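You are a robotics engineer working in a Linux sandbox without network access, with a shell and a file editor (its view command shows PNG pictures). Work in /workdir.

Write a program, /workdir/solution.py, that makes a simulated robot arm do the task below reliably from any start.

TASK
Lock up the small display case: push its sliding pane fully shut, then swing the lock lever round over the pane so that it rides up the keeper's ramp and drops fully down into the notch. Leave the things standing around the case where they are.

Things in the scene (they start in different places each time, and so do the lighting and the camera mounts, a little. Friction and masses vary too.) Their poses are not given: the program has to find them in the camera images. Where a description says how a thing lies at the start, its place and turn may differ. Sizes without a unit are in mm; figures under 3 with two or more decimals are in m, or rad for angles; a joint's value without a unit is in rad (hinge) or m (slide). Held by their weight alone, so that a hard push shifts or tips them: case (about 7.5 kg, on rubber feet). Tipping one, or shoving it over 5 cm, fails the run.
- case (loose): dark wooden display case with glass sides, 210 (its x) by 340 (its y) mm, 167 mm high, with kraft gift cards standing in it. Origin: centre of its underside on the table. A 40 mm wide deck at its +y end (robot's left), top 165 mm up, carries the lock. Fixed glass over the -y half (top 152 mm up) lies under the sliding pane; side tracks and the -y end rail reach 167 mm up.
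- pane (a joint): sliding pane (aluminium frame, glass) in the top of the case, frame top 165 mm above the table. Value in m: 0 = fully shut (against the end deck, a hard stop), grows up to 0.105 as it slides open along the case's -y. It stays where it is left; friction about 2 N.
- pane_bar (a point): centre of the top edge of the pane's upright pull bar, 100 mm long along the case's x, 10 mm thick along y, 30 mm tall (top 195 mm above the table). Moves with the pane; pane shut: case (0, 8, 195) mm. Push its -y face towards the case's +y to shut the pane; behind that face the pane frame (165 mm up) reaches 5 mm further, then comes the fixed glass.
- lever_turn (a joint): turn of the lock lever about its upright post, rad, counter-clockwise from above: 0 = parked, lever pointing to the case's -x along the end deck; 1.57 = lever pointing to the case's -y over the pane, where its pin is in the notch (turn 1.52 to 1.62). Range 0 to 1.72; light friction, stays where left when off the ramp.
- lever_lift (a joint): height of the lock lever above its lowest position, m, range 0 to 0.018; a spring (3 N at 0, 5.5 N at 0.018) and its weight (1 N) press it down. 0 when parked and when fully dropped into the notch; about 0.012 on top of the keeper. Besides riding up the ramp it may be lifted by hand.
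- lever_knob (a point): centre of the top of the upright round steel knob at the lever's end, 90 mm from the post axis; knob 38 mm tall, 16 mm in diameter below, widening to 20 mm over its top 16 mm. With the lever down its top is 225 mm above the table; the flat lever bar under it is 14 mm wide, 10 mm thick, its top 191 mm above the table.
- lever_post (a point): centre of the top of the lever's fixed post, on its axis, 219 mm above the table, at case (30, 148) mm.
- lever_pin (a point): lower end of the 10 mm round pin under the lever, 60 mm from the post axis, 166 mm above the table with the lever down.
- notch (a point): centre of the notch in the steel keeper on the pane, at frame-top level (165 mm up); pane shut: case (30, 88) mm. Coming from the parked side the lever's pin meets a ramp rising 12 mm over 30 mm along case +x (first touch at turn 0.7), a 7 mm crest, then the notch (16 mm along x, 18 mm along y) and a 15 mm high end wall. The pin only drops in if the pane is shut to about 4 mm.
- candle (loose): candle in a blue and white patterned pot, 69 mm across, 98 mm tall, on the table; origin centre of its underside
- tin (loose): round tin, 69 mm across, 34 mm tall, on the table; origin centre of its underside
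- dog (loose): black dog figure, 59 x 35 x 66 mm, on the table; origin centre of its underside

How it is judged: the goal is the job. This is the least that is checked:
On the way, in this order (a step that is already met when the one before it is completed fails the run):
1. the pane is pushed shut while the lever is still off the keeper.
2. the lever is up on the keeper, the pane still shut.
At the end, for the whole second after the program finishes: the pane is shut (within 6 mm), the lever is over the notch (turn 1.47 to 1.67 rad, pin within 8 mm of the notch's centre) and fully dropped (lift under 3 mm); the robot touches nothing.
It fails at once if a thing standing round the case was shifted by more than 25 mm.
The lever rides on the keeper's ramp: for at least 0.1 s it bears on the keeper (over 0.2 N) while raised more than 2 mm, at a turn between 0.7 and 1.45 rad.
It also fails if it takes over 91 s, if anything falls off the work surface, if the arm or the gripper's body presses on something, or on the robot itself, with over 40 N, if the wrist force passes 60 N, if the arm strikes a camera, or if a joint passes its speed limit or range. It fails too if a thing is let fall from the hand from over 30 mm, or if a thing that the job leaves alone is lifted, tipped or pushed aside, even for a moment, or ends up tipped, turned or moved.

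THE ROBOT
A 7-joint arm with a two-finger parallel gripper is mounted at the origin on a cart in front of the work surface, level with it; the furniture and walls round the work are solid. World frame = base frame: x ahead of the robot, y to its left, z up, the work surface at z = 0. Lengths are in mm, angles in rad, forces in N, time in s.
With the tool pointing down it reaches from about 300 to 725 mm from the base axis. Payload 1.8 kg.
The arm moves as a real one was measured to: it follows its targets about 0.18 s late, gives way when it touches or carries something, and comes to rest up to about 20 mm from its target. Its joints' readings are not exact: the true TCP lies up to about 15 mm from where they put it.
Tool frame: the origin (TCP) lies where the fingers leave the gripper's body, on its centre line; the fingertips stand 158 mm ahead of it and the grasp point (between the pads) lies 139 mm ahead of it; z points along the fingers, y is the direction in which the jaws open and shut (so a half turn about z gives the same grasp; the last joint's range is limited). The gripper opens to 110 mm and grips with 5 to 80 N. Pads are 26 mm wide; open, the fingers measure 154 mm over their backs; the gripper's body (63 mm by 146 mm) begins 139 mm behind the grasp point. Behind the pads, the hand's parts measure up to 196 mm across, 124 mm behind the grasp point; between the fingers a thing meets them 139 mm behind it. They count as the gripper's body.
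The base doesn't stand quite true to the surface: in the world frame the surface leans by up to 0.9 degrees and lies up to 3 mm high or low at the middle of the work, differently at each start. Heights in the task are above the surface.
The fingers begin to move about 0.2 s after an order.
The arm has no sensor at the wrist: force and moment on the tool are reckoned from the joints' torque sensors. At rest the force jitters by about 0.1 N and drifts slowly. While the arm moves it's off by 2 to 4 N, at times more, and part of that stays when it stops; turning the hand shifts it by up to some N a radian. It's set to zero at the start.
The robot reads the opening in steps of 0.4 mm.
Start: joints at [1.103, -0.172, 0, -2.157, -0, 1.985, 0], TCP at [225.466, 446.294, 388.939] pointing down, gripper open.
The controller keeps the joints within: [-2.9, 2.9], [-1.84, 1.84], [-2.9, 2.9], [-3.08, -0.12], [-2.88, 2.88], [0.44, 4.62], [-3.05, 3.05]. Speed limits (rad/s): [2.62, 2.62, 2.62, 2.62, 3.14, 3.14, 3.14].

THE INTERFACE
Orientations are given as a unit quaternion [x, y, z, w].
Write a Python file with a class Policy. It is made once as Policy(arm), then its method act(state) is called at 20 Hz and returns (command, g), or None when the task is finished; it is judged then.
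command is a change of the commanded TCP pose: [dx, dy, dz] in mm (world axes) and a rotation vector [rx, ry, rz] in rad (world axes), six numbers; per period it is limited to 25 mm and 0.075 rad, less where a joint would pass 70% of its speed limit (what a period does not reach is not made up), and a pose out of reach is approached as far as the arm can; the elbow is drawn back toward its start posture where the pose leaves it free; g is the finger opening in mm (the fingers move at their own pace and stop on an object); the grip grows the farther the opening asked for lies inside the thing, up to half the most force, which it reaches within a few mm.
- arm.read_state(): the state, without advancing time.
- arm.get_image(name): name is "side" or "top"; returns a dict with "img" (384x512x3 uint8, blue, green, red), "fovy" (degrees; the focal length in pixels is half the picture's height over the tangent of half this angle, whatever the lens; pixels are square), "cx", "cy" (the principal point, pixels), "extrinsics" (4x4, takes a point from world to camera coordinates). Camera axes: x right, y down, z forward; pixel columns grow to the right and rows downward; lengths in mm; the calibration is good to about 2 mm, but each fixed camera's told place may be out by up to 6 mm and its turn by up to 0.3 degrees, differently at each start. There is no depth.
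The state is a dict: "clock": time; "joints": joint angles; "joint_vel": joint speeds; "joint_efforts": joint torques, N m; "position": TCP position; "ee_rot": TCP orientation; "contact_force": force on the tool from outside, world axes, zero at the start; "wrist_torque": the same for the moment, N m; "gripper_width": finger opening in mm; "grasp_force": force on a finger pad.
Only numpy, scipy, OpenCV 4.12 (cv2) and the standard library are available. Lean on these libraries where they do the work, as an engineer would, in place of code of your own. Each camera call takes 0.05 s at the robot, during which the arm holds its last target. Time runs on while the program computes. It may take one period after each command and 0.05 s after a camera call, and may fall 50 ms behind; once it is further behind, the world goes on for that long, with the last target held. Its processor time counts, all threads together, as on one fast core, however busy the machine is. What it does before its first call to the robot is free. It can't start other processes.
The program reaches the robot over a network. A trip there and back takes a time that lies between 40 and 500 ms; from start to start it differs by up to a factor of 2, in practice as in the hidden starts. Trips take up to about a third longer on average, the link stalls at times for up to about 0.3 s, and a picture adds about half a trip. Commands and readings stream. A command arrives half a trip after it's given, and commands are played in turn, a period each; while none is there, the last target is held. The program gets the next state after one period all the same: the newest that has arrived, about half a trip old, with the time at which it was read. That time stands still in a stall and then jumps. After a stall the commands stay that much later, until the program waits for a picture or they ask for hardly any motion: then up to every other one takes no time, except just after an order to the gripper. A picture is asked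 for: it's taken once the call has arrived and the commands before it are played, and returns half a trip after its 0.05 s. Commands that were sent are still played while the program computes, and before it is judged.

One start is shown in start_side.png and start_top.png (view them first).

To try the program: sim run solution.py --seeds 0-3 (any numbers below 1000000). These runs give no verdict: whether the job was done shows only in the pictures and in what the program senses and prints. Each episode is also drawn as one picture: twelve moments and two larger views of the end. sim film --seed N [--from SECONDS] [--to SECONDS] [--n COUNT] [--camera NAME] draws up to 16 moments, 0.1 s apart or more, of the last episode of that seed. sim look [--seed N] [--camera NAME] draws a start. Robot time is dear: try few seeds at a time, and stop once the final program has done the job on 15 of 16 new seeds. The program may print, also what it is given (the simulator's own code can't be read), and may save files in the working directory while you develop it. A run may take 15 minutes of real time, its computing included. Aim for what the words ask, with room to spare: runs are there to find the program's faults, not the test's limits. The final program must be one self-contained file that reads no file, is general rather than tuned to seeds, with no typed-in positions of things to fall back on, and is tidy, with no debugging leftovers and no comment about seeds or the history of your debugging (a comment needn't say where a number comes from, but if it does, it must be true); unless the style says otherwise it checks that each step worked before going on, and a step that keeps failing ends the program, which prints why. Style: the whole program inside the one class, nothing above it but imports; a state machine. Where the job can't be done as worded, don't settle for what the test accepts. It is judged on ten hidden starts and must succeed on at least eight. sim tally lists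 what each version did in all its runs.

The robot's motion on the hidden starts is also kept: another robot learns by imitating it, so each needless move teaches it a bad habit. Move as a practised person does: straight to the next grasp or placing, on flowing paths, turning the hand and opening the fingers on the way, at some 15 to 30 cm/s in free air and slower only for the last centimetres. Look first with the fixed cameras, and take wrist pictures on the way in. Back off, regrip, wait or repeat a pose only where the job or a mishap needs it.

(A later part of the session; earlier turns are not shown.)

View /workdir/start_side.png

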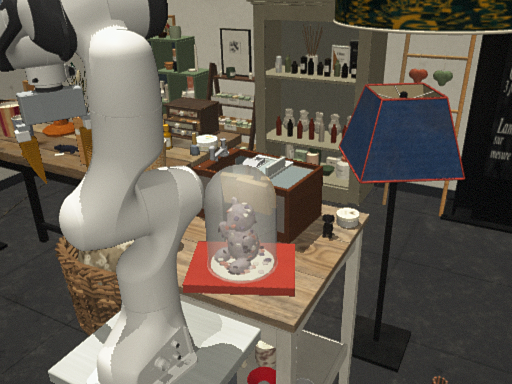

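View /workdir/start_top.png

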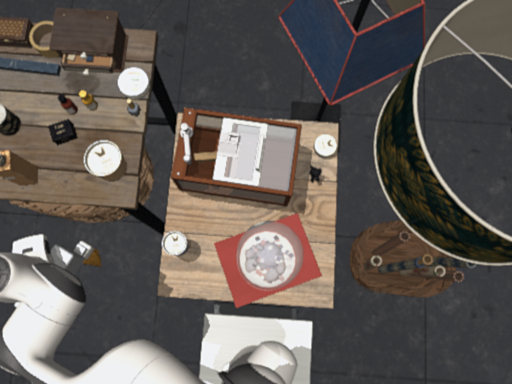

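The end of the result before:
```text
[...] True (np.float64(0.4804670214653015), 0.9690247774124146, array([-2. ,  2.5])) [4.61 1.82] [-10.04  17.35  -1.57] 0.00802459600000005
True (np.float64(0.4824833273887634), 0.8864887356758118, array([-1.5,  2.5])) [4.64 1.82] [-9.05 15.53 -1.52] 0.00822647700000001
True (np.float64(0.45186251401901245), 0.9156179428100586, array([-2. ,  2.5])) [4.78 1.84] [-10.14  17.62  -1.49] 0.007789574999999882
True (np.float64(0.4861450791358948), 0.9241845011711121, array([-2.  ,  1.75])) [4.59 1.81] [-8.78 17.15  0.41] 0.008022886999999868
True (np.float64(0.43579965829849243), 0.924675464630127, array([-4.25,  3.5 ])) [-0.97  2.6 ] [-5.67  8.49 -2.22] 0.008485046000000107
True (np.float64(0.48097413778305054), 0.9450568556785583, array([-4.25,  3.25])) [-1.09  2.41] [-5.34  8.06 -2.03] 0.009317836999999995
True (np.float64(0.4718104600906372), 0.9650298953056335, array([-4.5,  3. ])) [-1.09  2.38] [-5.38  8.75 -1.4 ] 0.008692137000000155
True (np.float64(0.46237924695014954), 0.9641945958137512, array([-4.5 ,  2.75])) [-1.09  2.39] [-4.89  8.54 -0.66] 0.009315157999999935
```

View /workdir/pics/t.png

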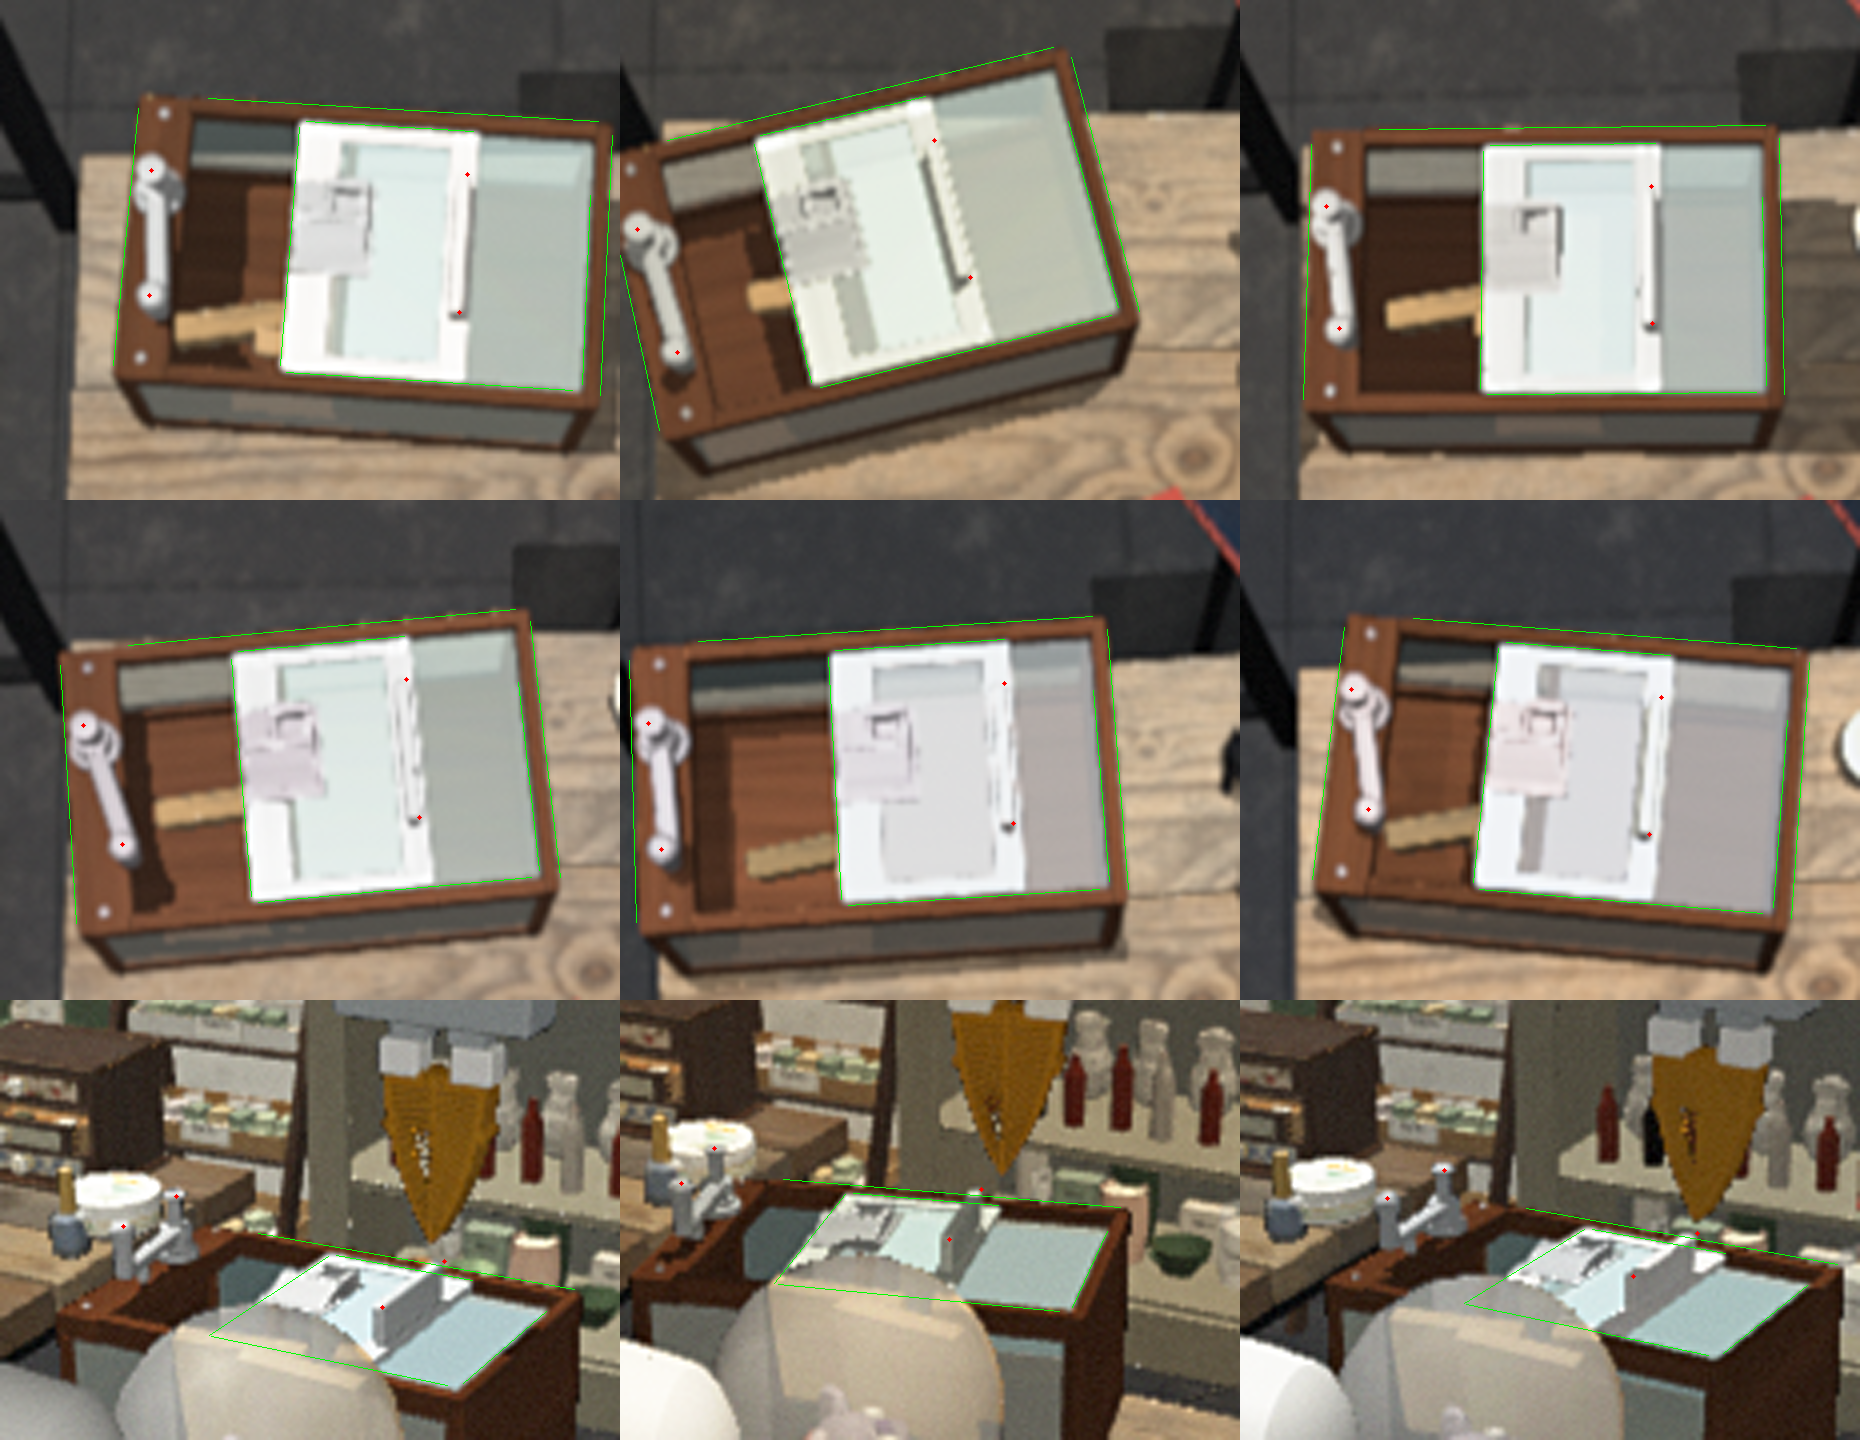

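```bash
cd /workdir; cat > wrap.txt <<'E'

import pickle
Base=Policy
class Policy(Base):
    def __init__(s,arm): super().__init__(arm); s.L=[]; s.V=[]; np.set_printoptions(precision=2,suppress=True)
    def _look(s,c):
        v=super()._look(c); s.V.append((c,{k:v[k] for k in('img','fovy','cx','cy','extrinsics')},s.arm.read_state())); return v
    def act(s,st):
        a=s.step.__name__; r=super().act(st); b=s.step.__name__ if s.step else None
        if s.case is None: return r
        s.L.append((st['clock'],a,s._pose_of(s.target),s._here(),s._turned(s.force,-s.case[2]),s._turned(s.trim,-s.case[2]),s.width))
        if a!=b: print(round(s.clock,2),a,'->',b,'here',s._here(),'off',s.offset,'pane %.1f turn %.2f'%(s.pane,s.turn))
        if r is None:
            n=f'r_{s.case[0]:.0f}_{s.case[1]:.0f}'; print(n,s.case)
            pickle.dump((s.L,s.V,{k:getattr(s,k) for k in('case','side_shift','offset')}),open(f'/workdir/data/{n}.pkl','wb'))
        return r
E
cat > lg.py <<'E'
import pickle,sys,numpy as np
L=pickle.load(open(sys.argv[1],'rb'))[0]
f=lambda a:' '.join('%6.1f'%x for x in a)
for l in [l for l in L if l[1]!='_reach'][::int(sys.argv[2])]:print('%5.2f'%l[0],l[1][1:5],f(l[2]),'|',f(l[3]),'|',f(l[4]),'|',f(l[5]),'%.0f'%l[6])
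E
cat solution.py wrap.txt > dbg.py; sim run dbg.py --seeds 0-1; for f in data/r_*; do python3 lg.py $f 3; done
```

```text
seed 0: ran (16.07 s)
  peaks (forces smoothed over 0.04 s; joint_speed as a share of its limit): {'wrist_N': 15.25, 'joint_speed': 0.34}
  printed:
    0.3 _survey -> _reach here [-444.05  345.19  226.29] off [0. 0. 0.] pane 76.3 turn 0.09
    3.87 _reach -> _push_pane here [  0.04 -58.49 224.91] off [-4.78  7.08 -1.95] pane 76.3 turn 0.09
    7.02 _push_pane -> _swing_lever here [  1.11  25.   179.4 ] off [-2.74  8.22 -2.74] pane 0.0 turn 0.09
    12.52 _swing_lever -> _withdraw here [ 48.05  57.57 205.8 ] off [-2.74  8.22 -2.74] pane 0.0 turn 0.09
    14.64 _withdraw -> None here [ 47.52  57.82 276.17] off [-2.74  8.22 -2.74] pane 0.0 turn 0.09
    r_644_70 [643.73  70.    -0.07]
seed 1: ran (17.42 s)
  peaks (forces smoothed over 0.04 s; joint_speed as a share of its limit): {'wrist_N': 15.32, 'joint_speed': 0.34}
  printed:
    0.48 _survey -> _reach here [-310.85  392.39  226.26] off [0. 0. 0.] pane 68.5 turn 0.09
    4.09 _reach -> _push_pane here [ -3.33 -43.58 224.22] off [-10.11  15.33  -3.5 ] pane 68.5 turn 0.09
    7.39 _push_pane -> _swing_lever here [  1.66  25.12 178.93] off [-10.13  15.31  -3.49] pane 0.0 turn 0.09
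    13.24 _swing_lever -> _withdraw here [ 52.48  55.97 205.83] off [-10.13  15.31  -3.49] pane 0.0 turn 0.09
    15.9 _withdraw -> None here [ 55.15  58.13 277.28] off [-10.13  15.31  -3.49] pane 0.0 turn 0.09
    r_617_134 [616.7  133.77   0.23]
seed 0 drawn, picture: /workdir/pics/film_11_0.png
seed 1 drawn, picture: /workdir/pics/film_11_1.png
2 run
 0.00 surv -310.8  392.3  226.3    0.9 | -310.8  392.4  226.3 |   -0.0    0.2   -0.0 |    0.0    0.0    0.0 110
 4.24 push   -5.4  -46.1  224.2    0.0 |   -3.4  -44.1  224.2 |   -4.1    2.0   -1.2 |    0.6    1.1    1.7 44
 4.39 push   -2.4  -54.1  217.2    0.0 |   -3.4  -44.1  224.2 |   -4.5    2.2   -1.3 |    0.1    0.8    1.8 44
 4.54 push   -0.2  -59.9  207.4    0.0 |   -3.4  -44.0  224.2 |   -4.5    1.9   -1.5 |   -0.3    0.6    1.9 44
 4.69 push   -0.0  -60.5  195.0    0.0 |   -3.4  -43.8  224.2 |   -4.6    2.0   -1.3 |   -0.7    0.4    2.0 44
 4.84 push   -0.0  -58.9  183.9    0.0 |   -3.5  -43.8  223.6 |   -3.9    2.3   -0.0 |   -0.9    0.1    2.2 44
 4.99 push    0.0  -49.9  180.1    0.0 |   -4.5  -48.2  220.7 |   -4.0    0.5    0.4 |   -0.7    0.1    2.3 44
 5.14 push   -0.0  -37.3  180.0    0.0 |   -6.6  -55.6  213.8 |   -2.2    1.9    2.1 |    0.4    0.3    2.4 44
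 5.29 push   -0.0  -24.5  180.0    0.0 |   -6.5  -60.1  204.1 |   -3.9    1.1    0.8 |    1.8    0.6    2.5 44
 5.44 push    0.0  -11.8  180.0    0.0 |   -3.3  -59.9  192.8 |   -4.6   -0.4    1.5 |    2.2    0.7    2.5 44
 5.59 push    0.0    1.0  180.0    0.0 |   -2.2  -54.2  183.3 |   -4.9    0.6   -0.2 |    2.0    0.5    2.4 44
 5.74 push    0.0   13.4  180.0    0.0 |   -1.3  -42.1  180.7 |   -4.3    0.0    1.5 |    1.8    0.5    2.4 44
 5.89 push    0.0   21.6  180.0    0.0 |   -0.5  -33.1  180.2 |   -5.7   -1.6    1.3 |    1.7    0.5    2.4 44
 6.04 push    0.0   25.7  180.0    0.0 |    0.1  -23.1  179.7 |   -5.0   -2.3    1.8 |    1.8    0.5    2.5 44
 6.19 push   -0.0   29.4  180.0    0.0 |    0.8  -11.2  179.3 |   -6.6   -1.4    0.6 |    1.7    0.5    2.6 44
 6.34 push    0.0   33.2  180.0    0.0 |    1.3    1.3  179.1 |   -6.9   -1.5    0.5 |    1.6    0.5    2.7 44
 6.49 push   -0.0   36.9  180.0    0.0 |    1.6   12.8  179.0 |   -3.7   -2.4    0.6 |    1.5    0.5    2.8 44
 6.64 push    0.0   40.7  180.0    0.0 |    1.7   19.7  179.0 |   -3.4   -0.9    1.2 |    1.3    0.5    2.8 44
 6.79 push   -0.0   44.4  180.0    0.0 |    1.7   22.8  179.0 |   -4.1   -1.4    1.2 |    1.2    0.5    2.9 44
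 6.94 push    0.0   48.2  180.0    0.0 |    1.7   24.6  179.0 |   -3.2   -1.9    0.7 |    1.0    0.5    3.0 44
 7.09 push    0.0   51.6  180.0    0.0 |    1.7   24.8  179.0 |   -2.7   -3.7    0.2 |    0.9    0.5    3.0 44
 7.24 push    0.0   53.0  180.0    0.0 |    1.7   25.0  178.9 |   -2.9   -4.9   -0.4 |    0.8    0.5    3.1 44
 7.39 push   -0.0   52.9  180.0    0.0 |    1.7   25.1  178.9 |   -3.2   -6.4   -0.7 |    0.8    0.5    3.1 44
 7.54 swin    0.2   49.2  180.4    0.0 |    1.7   25.3  178.8 |   -3.9   -6.8   -0.9 |    0.8    0.5    3.1 44
 7.69 swin    0.8   38.2  181.4    0.0 |    1.7   25.4  178.8 |   -3.2   -7.9   -1.0 |    0.6    0.5    3.3 44
 7.84 swin    1.4   26.7  184.9    0.0 |    1.7   25.4  178.7 |   -2.9   -8.3   -0.4 |    0.4    0.8    4.4 44
 7.99 swin    1.1   23.2  202.2    0.0 |    1.7   25.4  178.7 |   -2.7   -8.7   -0.2 |    0.3    1.9    6.0 44
 8.14 swin   -4.6   34.4  221.3    0.0 |    1.7   25.1  178.7 |   -2.5   -6.6   -0.0 |    0.2    2.7    7.3 44
 8.29 swin  -15.1   55.1  234.1    0.0 |    1.8   24.4  178.6 |   -3.2   -2.0    1.0 |    0.1    3.3    8.2 44
 8.44 swin  -26.1   76.7  245.5    0.0 |    2.0   23.8  179.5 |   -3.5    1.0   -0.3 |    0.1    3.8    8.9 44
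 8.59 swin  -38.2   99.7  249.9    0.1 |    5.4   21.3  188.2 |   -3.7    0.8   -0.8 |   -0.5    4.4    9.3 44
 8.74 swin  -50.7  123.2  249.9    0.1 |    5.8   25.0  207.9 |   -2.1   -0.1   -0.5 |   -2.0    4.8    8.9 44
 8.89 swin  -58.7  138.1  245.1    0.1 |   -0.2   42.1  228.5 |   -3.9    0.7    0.6 |   -3.7    4.9    7.9 44
 9.04 swin  -59.6  139.9  233.3    0.1 |   -8.9   67.0  245.6 |   -2.6    0.2   -1.0 |   -5.7    4.7    6.6 44
 9.19 swin  -59.6  139.9  220.6    0.1 |  -17.8   93.9  256.6 |   -2.8    1.0    2.2 |   -8.1    3.9    5.0 44
 9.34 swin  -59.6  139.6  208.1    0.1 |  -30.9  119.7  258.4 |   -3.0    0.7    1.1 |  -10.5    2.7    3.5 44
 9.49 swin  -59.1  134.3  200.7    0.1 |  -47.5  140.7  255.1 |   -2.2    1.0    0.1 |  -11.5    1.8    2.2 44
 9.64 swin  -56.8  122.5  200.0    0.2 |  -58.5  148.5  246.7 |   -3.4    1.5    1.5 |  -10.3    0.3    0.4 44
 9.79 swin  -52.4  110.6  200.0    0.3 |  -61.7  147.3  232.3 |   -5.2    0.4    0.5 |   -8.6   -0.9   -0.0 44
 9.94 swin  -46.4   99.4  200.0    0.4 |  -64.4  145.5  216.1 |   -4.3    0.4   -0.7 |   -7.4   -1.4   -0.1 44
10.09 swin  -38.9   89.2  200.4    0.6 |  -67.1  142.2  203.2 |   -2.6    0.7   -0.2 |   -6.3   -2.0    0.2 44
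10.24 swin  -30.1   80.3  202.1    0.7 |  -67.3  133.8  197.4 |   -3.4    1.4   -1.1 |   -5.2   -2.8    1.4 44
10.39 swin  -20.2   72.7  204.7    0.9 |  -64.3  119.2  197.2 |   -2.8    1.2    0.0 |   -4.2   -2.7    2.1 44
10.54 swin   -9.4   66.5  207.2    1.0 |  -60.8  104.3  197.4 |   -2.4    1.7   -2.1 |   -2.5   -1.9    2.3 44
10.69 swin    2.2   61.8  209.8    1.1 |  -56.9   92.1  198.5 |   -2.2    0.9   -1.2 |   -0.5   -0.7    2.2 44
10.84 swin   14.3   58.8  212.1    1.3 |  -48.6   82.3  200.3 |   -0.8    1.3   -0.7 |    1.1    0.5    1.9 44
10.99 swin   26.7   57.2  212.6    1.4 |  -36.8   73.8  202.0 |    0.0    1.2   -0.4 |    1.9    1.2    1.8 44
11.14 swin   35.6   56.3  210.8    1.4 |  -24.4   67.2  204.7 |   -1.6    0.3   -2.2 |    2.0    1.4    2.0 44
11.29 swin   39.3   56.1  208.5    1.4 |  -16.8   63.7  205.6 |   -3.3    0.2   -2.0 |    2.1    1.6    2.2 44
11.44 swin   42.2   56.1  206.2    1.4 |   -9.2   61.5  206.7 |   -4.3    0.2   -1.3 |    2.0    1.7    2.4 44
11.59 swin   45.2   56.1  204.0    1.4 |   -0.7   58.6  208.0 |   -4.6    1.2    0.3 |    2.1    1.8    2.6 44
11.74 swin   48.6   56.1  203.0    1.4 |    5.9   56.0  208.8 |   -6.0    0.4    1.0 |    2.1    2.1    2.8 44
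11.89 swin   52.4   56.1  203.0    1.4 |    9.2   54.6  209.0 |   -7.7   -1.2    2.8 |    2.2    2.4    3.0 44
12.04 swin   56.1   56.1  203.0    1.4 |   10.3   54.1  209.0 |   -8.7   -1.9    4.1 |    2.2    2.9    3.1 44
12.19 swin   59.9   56.1  203.0    1.4 |   10.6   54.0  208.9 |   -8.7   -1.7    4.1 |    2.3    3.3    3.3 44
12.34 swin   63.6   56.1  203.0    1.4 |   11.7   53.8  208.6 |  -10.1   -1.9    6.1 |    2.5    3.7    3.9 44
12.49 swin   67.4   56.1  203.0    1.4 |   13.7   53.1  208.9 |  -11.1   -1.5    7.1 |    3.0    3.9    4.9 44
12.64 swin   71.1   56.1  203.0    1.4 |   15.9   52.4  209.1 |  -11.2   -0.5    7.7 |    3.6    4.1    5.9 44
12.79 swin   74.6   56.1  203.0    1.4 |   21.9   52.4  209.1 |   -9.6   -0.4    4.0 |    4.0    4.3    6.4 44
12.94 swin   76.2   56.1  203.0    1.4 |   40.6   54.3  208.2 |    2.5    2.7    0.7 |    3.9    4.4    6.1 44
13.09 swin   76.3   56.1  203.0    1.4 |   52.6   55.8  205.8 |   -4.4    1.9    4.2 |    3.9    4.4    5.8 44
13.24 swin   76.2   56.1  203.0    1.4 |   52.5   56.0  205.8 |   -4.9    1.5    1.0 |    3.9    4.3    5.8 44
13.39 with   72.5   56.1  203.4    1.4 |   52.6   55.9  205.6 |   -5.5    1.4    2.0 |    3.9    4.3    5.5 44
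13.54 with   61.4   56.0  204.4    1.4 |   52.7   55.9  205.4 |   -5.7    1.8    2.9 |    3.9    4.2    4.6 44
13.69 with   50.3   56.0  208.8    1.4 |   52.7   55.9  205.3 |   -5.9    1.7    2.5 |    4.0    4.2    4.9 44
13.84 with   46.6   56.0  228.2    1.4 |   52.7   55.9  205.3 |   -5.9    1.7    2.1 |    4.5    4.2    5.6 44
13.99 with   46.5   56.0  254.7    1.4 |   59.6   56.5  206.4 |    4.3    1.6    0.5 |    4.6    4.2    5.5 65
14.14 with   46.5   56.0  272.5    1.4 |   64.0   57.4  207.0 |    1.9    2.2    0.9 |    4.4    3.8    4.5 70
14.29 with   46.5   56.0  275.0    1.4 |   62.9   57.8  206.5 |    2.8    3.1   -0.4 |    4.3    3.5    4.0 70
14.44 with   46.5   56.0  275.0    1.4 |   61.6   58.7  215.6 |    2.7    3.2   -2.6 |    4.1    3.4    3.7 70
 0.00 surv -444.0  345.1  226.3    1.2 | -444.0  345.2  226.3 |   -0.0   -0.2   -0.1 |    0.0    0.0    0.0 110
 4.01 push   -4.2  -63.0  224.7    0.0 |    0.2  -59.0  225.0 |    4.8   -5.2   -1.1 |    2.2    3.1    1.2 44
 4.16 push   -1.3  -66.6  214.8    0.0 |    0.1  -59.3  225.0 |    4.9   -4.9   -1.0 |    1.3    2.3    1.2 44
 4.32 push   -0.0  -68.3  202.5    0.0 |    0.1  -58.7  224.8 |    5.3   -4.8   -1.6 |    0.4    1.5    1.3 44
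 4.47 push   -0.0  -68.2  189.9    0.0 |   -0.1  -58.6  223.7 |    5.5   -5.1   -1.0 |   -0.2    0.7    1.4 44
 4.62 push    0.0  -64.0  181.3    0.0 |   -0.7  -61.8  218.7 |    4.1   -5.0    0.1 |   -0.4    0.3    1.5 44
 4.77 push    0.0  -52.6  180.0    0.0 |   -1.6  -65.5  208.5 |    5.7   -5.6   -0.7 |    0.0    0.2    1.6 44
 4.92 push   -0.0  -39.9  180.0    0.0 |   -1.1  -66.3  195.0 |    6.3   -5.0   -1.0 |    0.3    0.1    1.6 44
 5.07 push    0.0  -27.1  180.0    0.0 |   -1.7  -62.9  183.8 |    6.3   -6.4   -1.0 |    0.5   -0.1    1.5 44
 5.21 push   -0.0  -14.4  180.0    0.0 |   -2.3  -53.5  180.2 |    4.6   -7.0   -0.1 |    0.9   -0.0    1.8 44
 5.36 push    0.0   -1.6  180.0    0.0 |   -2.3  -44.4  179.8 |    5.7   -7.3    1.0 |    1.3   -0.0    1.9 44
 5.52 push   -0.0   11.0  180.0    0.0 |   -2.2  -34.2  179.9 |    7.1   -9.0   -0.5 |    1.7   -0.0    1.9 44
 5.67 push    0.0   20.5  180.0    0.0 |   -2.2  -22.3  180.2 |    8.7   -8.2   -1.4 |    2.0   -0.0    1.8 44
 5.82 push   -0.0   24.9  180.0    0.0 |   -2.0  -10.1  180.3 |    6.8   -6.8   -2.1 |    2.2   -0.0    1.7 44
 5.96 push   -0.0   28.6  180.0    0.0 |   -1.7    1.6  180.3 |    7.2   -9.2   -0.6 |    2.3   -0.0    1.7 44
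 6.11 push    0.0   32.4  180.0    0.0 |   -1.5   12.7  180.4 |    5.9   -5.7   -1.8 |    2.4   -0.0    1.7 44
 6.27 push    0.0   36.1  180.0    0.0 |   -1.3   19.5  180.4 |    6.3   -7.6   -1.5 |    2.5   -0.0    1.6 44
 6.42 push   -0.0   39.9  180.0    0.0 |   -1.2   22.6  180.5 |    5.9   -7.5   -0.3 |    2.6   -0.0    1.6 44
 6.57 push   -0.0   43.6  180.0    0.0 |   -1.0   23.3  180.4 |    5.0   -9.0    0.4 |    2.7   -0.0    1.6 44
 6.72 push    0.0   47.4  180.0    0.0 |   -0.9   23.5  180.4 |    4.6   -9.4    0.7 |    2.8   -0.0    1.5 44
 6.87 push    0.0   51.0  180.0    0.0 |   -0.9   23.6  180.3 |    3.6  -10.1    0.4 |    2.8   -0.0    1.5 44
 7.02 push    2.0   53.7  179.2    0.0 |    1.1   25.0  179.4 |    3.5  -11.6    0.4 |    2.8   -0.0    1.5 44
 7.17 swin    1.9   50.1  179.7    0.0 |    1.1   25.1  179.3 |    3.4  -12.4    1.1 |    2.8   -0.0    1.5 44
 7.32 swin    1.6   39.1  181.1    0.0 |    1.2   25.2  179.2 |    3.9  -13.6    0.5 |    2.9   -0.0    1.6 44
 7.47 swin    1.2   27.2  184.4    0.0 |    1.2   25.2  179.2 |    4.2  -13.8    0.3 |    3.0    0.1    2.1 44
 7.62 swin    0.7   23.0  200.8    0.0 |    1.3   24.7  179.1 |    4.3  -10.4    0.1 |    3.0    1.1    3.7 44
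 7.77 swin   -4.5   33.2  220.3    0.0 |    1.4   24.0  179.1 |    5.7   -5.3   -1.5 |    3.0    2.1    5.0 44
 7.92 swin  -14.8   53.7  233.4    0.0 |    3.3   23.1  180.9 |    6.8   -3.6   -2.4 |    2.7    3.1    5.9 44
 8.07 swin  -25.7   75.3  245.0    0.0 |    7.9   21.3  191.7 |    6.5   -5.6   -1.8 |    1.2    3.6    6.1 44
 8.22 swin  -37.6   98.2  249.8    0.1 |    6.8   28.9  211.7 |    5.6   -6.2   -0.3 |   -0.6    3.5    5.9 44
 8.37 swin  -50.1  121.8  249.9    0.1 |   -1.2   49.7  230.5 |    6.9   -6.7   -0.9 |   -2.5    3.0    5.3 44
 8.52 swin  -58.4  137.6  245.6    0.1 |  -13.8   76.4  244.0 |    5.9   -6.0   -0.2 |   -4.2    2.4    5.0 44
 8.67 swin  -59.6  139.9  234.0    0.1 |  -26.0  103.6  252.4 |    4.6   -4.5   -0.7 |   -6.1    1.5    4.4 44
 8.82 swin  -59.6  139.9  221.3    0.1 |  -38.5  128.8  253.8 |    4.9   -3.1   -0.4 |   -8.4    0.3    3.3 44
 8.97 swin  -59.6  139.8  208.7    0.1 |  -52.8  145.8  249.2 |    4.7   -5.0   -0.0 |   -9.3   -1.4    1.8 44
 9.12 swin  -59.1  134.9  200.9    0.1 |  -61.2  148.5  239.2 |    4.7   -4.8   -0.1 |   -8.0   -3.3    0.6 44
 9.26 swin  -57.0  123.2  200.0    0.2 |  -63.1  146.5  225.6 |    5.2   -4.4    1.5 |   -6.8   -4.2    0.4 44
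 9.42 swin  -52.7  111.3  200.0    0.3 |  -64.7  144.1  209.5 |    5.0   -5.1   -1.9 |   -6.2   -4.9    0.4 44
 9.57 swin  -46.8  100.1  200.0    0.4 |  -65.2  138.6  198.5 |    4.6   -4.3   -1.4 |   -5.2   -5.7    1.1 44
 9.72 swin  -39.3   89.8  200.3    0.6 |  -62.5  127.7  194.9 |    5.2   -4.4   -2.1 |   -4.3   -6.0    2.5 44
 9.87 swin  -30.6   80.7  202.0    0.7 |  -57.5  113.7  195.6 |    3.8   -2.4   -1.5 |   -3.7   -5.9    3.4 44
10.01 swin  -20.8   73.1  204.5    0.8 |  -52.4  100.6  196.3 |    2.8   -2.2   -2.3 |   -3.0   -5.5    3.7 44
10.16 swin  -10.1   66.8  207.1    1.0 |  -47.2   88.1  196.8 |    4.4   -0.7   -0.8 |   -1.8   -4.6    4.2 44
10.32 swin    1.5   62.1  209.6    1.1 |  -40.3   77.4  200.5 |    2.2   -1.1   -0.5 |   -0.5   -3.4    4.5 44
10.47 swin   13.6   59.0  211.9    1.3 |  -30.2   70.0  205.4 |    1.6    1.5   -1.9 |    0.5   -2.4    4.0 44
10.61 swin   26.0   57.2  212.6    1.4 |  -22.1   65.5  207.0 |   -0.9    1.4   -0.9 |    1.1   -1.6    3.5 44
10.77 swin   35.3   56.3  211.0    1.4 |  -14.7   63.5  208.1 |   -5.6    1.4   -1.5 |    1.4   -1.2    3.3 44
10.92 swin   39.1   56.1  208.7    1.4 |   -6.4   60.7  209.5 |   -6.7    1.4   -2.1 |    1.5   -1.0    3.3 44
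11.07 swin   42.1   56.1  206.3    1.4 |    1.8   58.1  210.9 |  -10.5   -0.2    0.4 |    1.5   -0.9    3.3 44
11.22 swin   45.0   56.1  204.1    1.4 |    6.8   56.4  211.4 |  -13.3   -1.3    1.2 |    1.6   -0.6    3.3 44
11.37 swin   48.4   56.1  203.1    1.4 |    8.7   55.8  211.3 |  -15.5   -2.0    3.2 |    1.6   -0.3    3.4 44
11.52 swin   52.2   56.1  203.0    1.4 |    9.4   55.6  211.2 |  -15.9   -1.8    3.9 |    1.7   -0.1    3.5 44
11.67 swin   55.9   56.1  203.0    1.4 |    9.6   55.5  211.1 |  -16.7   -1.7    5.0 |    1.7    0.2    3.6 44
11.81 swin   59.7   56.1  203.0    1.4 |   10.6   55.3  210.8 |  -16.4   -2.0    5.4 |    1.8    0.4    3.7 44
11.97 swin   63.4   56.1  203.0    1.4 |   12.8   54.4  211.2 |  -15.4   -2.2    5.3 |    1.9    0.7    4.1 44
12.11 swin   67.2   56.1  203.0    1.4 |   18.1   53.3  211.5 |  -12.9   -2.1    6.0 |    2.2    1.0    4.7 44
12.27 swin   70.9   56.1  203.0    1.4 |   38.1   55.9  209.4 |   -5.5    1.3   -0.4 |    2.3    0.9    4.8 44
12.42 swin   74.5   56.1  203.0    1.4 |   48.1   57.5  205.6 |  -11.5   -0.1    4.3 |    2.1    0.6    4.4 44
12.57 with   74.8   56.1  203.0    1.4 |   48.1   57.6  205.8 |   -9.8    0.5    1.3 |    2.0    0.5    4.2 44
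12.72 with   68.5   56.4  203.6    1.4 |   48.2   57.5  205.5 |  -10.9    0.8    1.6 |    2.0    0.3    3.9 44
12.87 with   56.3   56.9  204.6    1.4 |   48.3   57.4  205.3 |  -11.5    0.9    2.5 |    2.0   -0.1    3.3 44
13.02 with   45.4   57.4  209.4    1.4 |   50.5   57.6  205.4 |   -2.3   -0.2   -1.0 |    2.1   -0.3    3.4 56
13.17 with   42.1   57.6  229.6    1.4 |   59.4   57.6  206.0 |   -4.8    0.3    0.6 |    2.0   -0.5    3.0 70
13.31 with   42.0   57.6  256.2    1.4 |   59.5   58.7  204.8 |   -3.9   -1.2    0.0 |    2.0   -0.7    2.9 70
13.46 with   42.0   57.6  273.0    1.4 |   55.9   61.1  205.9 |   -4.6    0.9   -1.6 |    1.9   -1.5    2.9 70
13.62 with   42.0   57.6  275.0    1.4 |   54.4   63.1  221.2 |   -1.9   -0.3   -2.2 |    0.7   -2.5    2.3 70
13.77 with   42.0   57.6  275.0    1.4 |   49.4   61.3  246.0 |   -2.0    0.7   -2.3 |    0.1   -2.7    2.2 70
```

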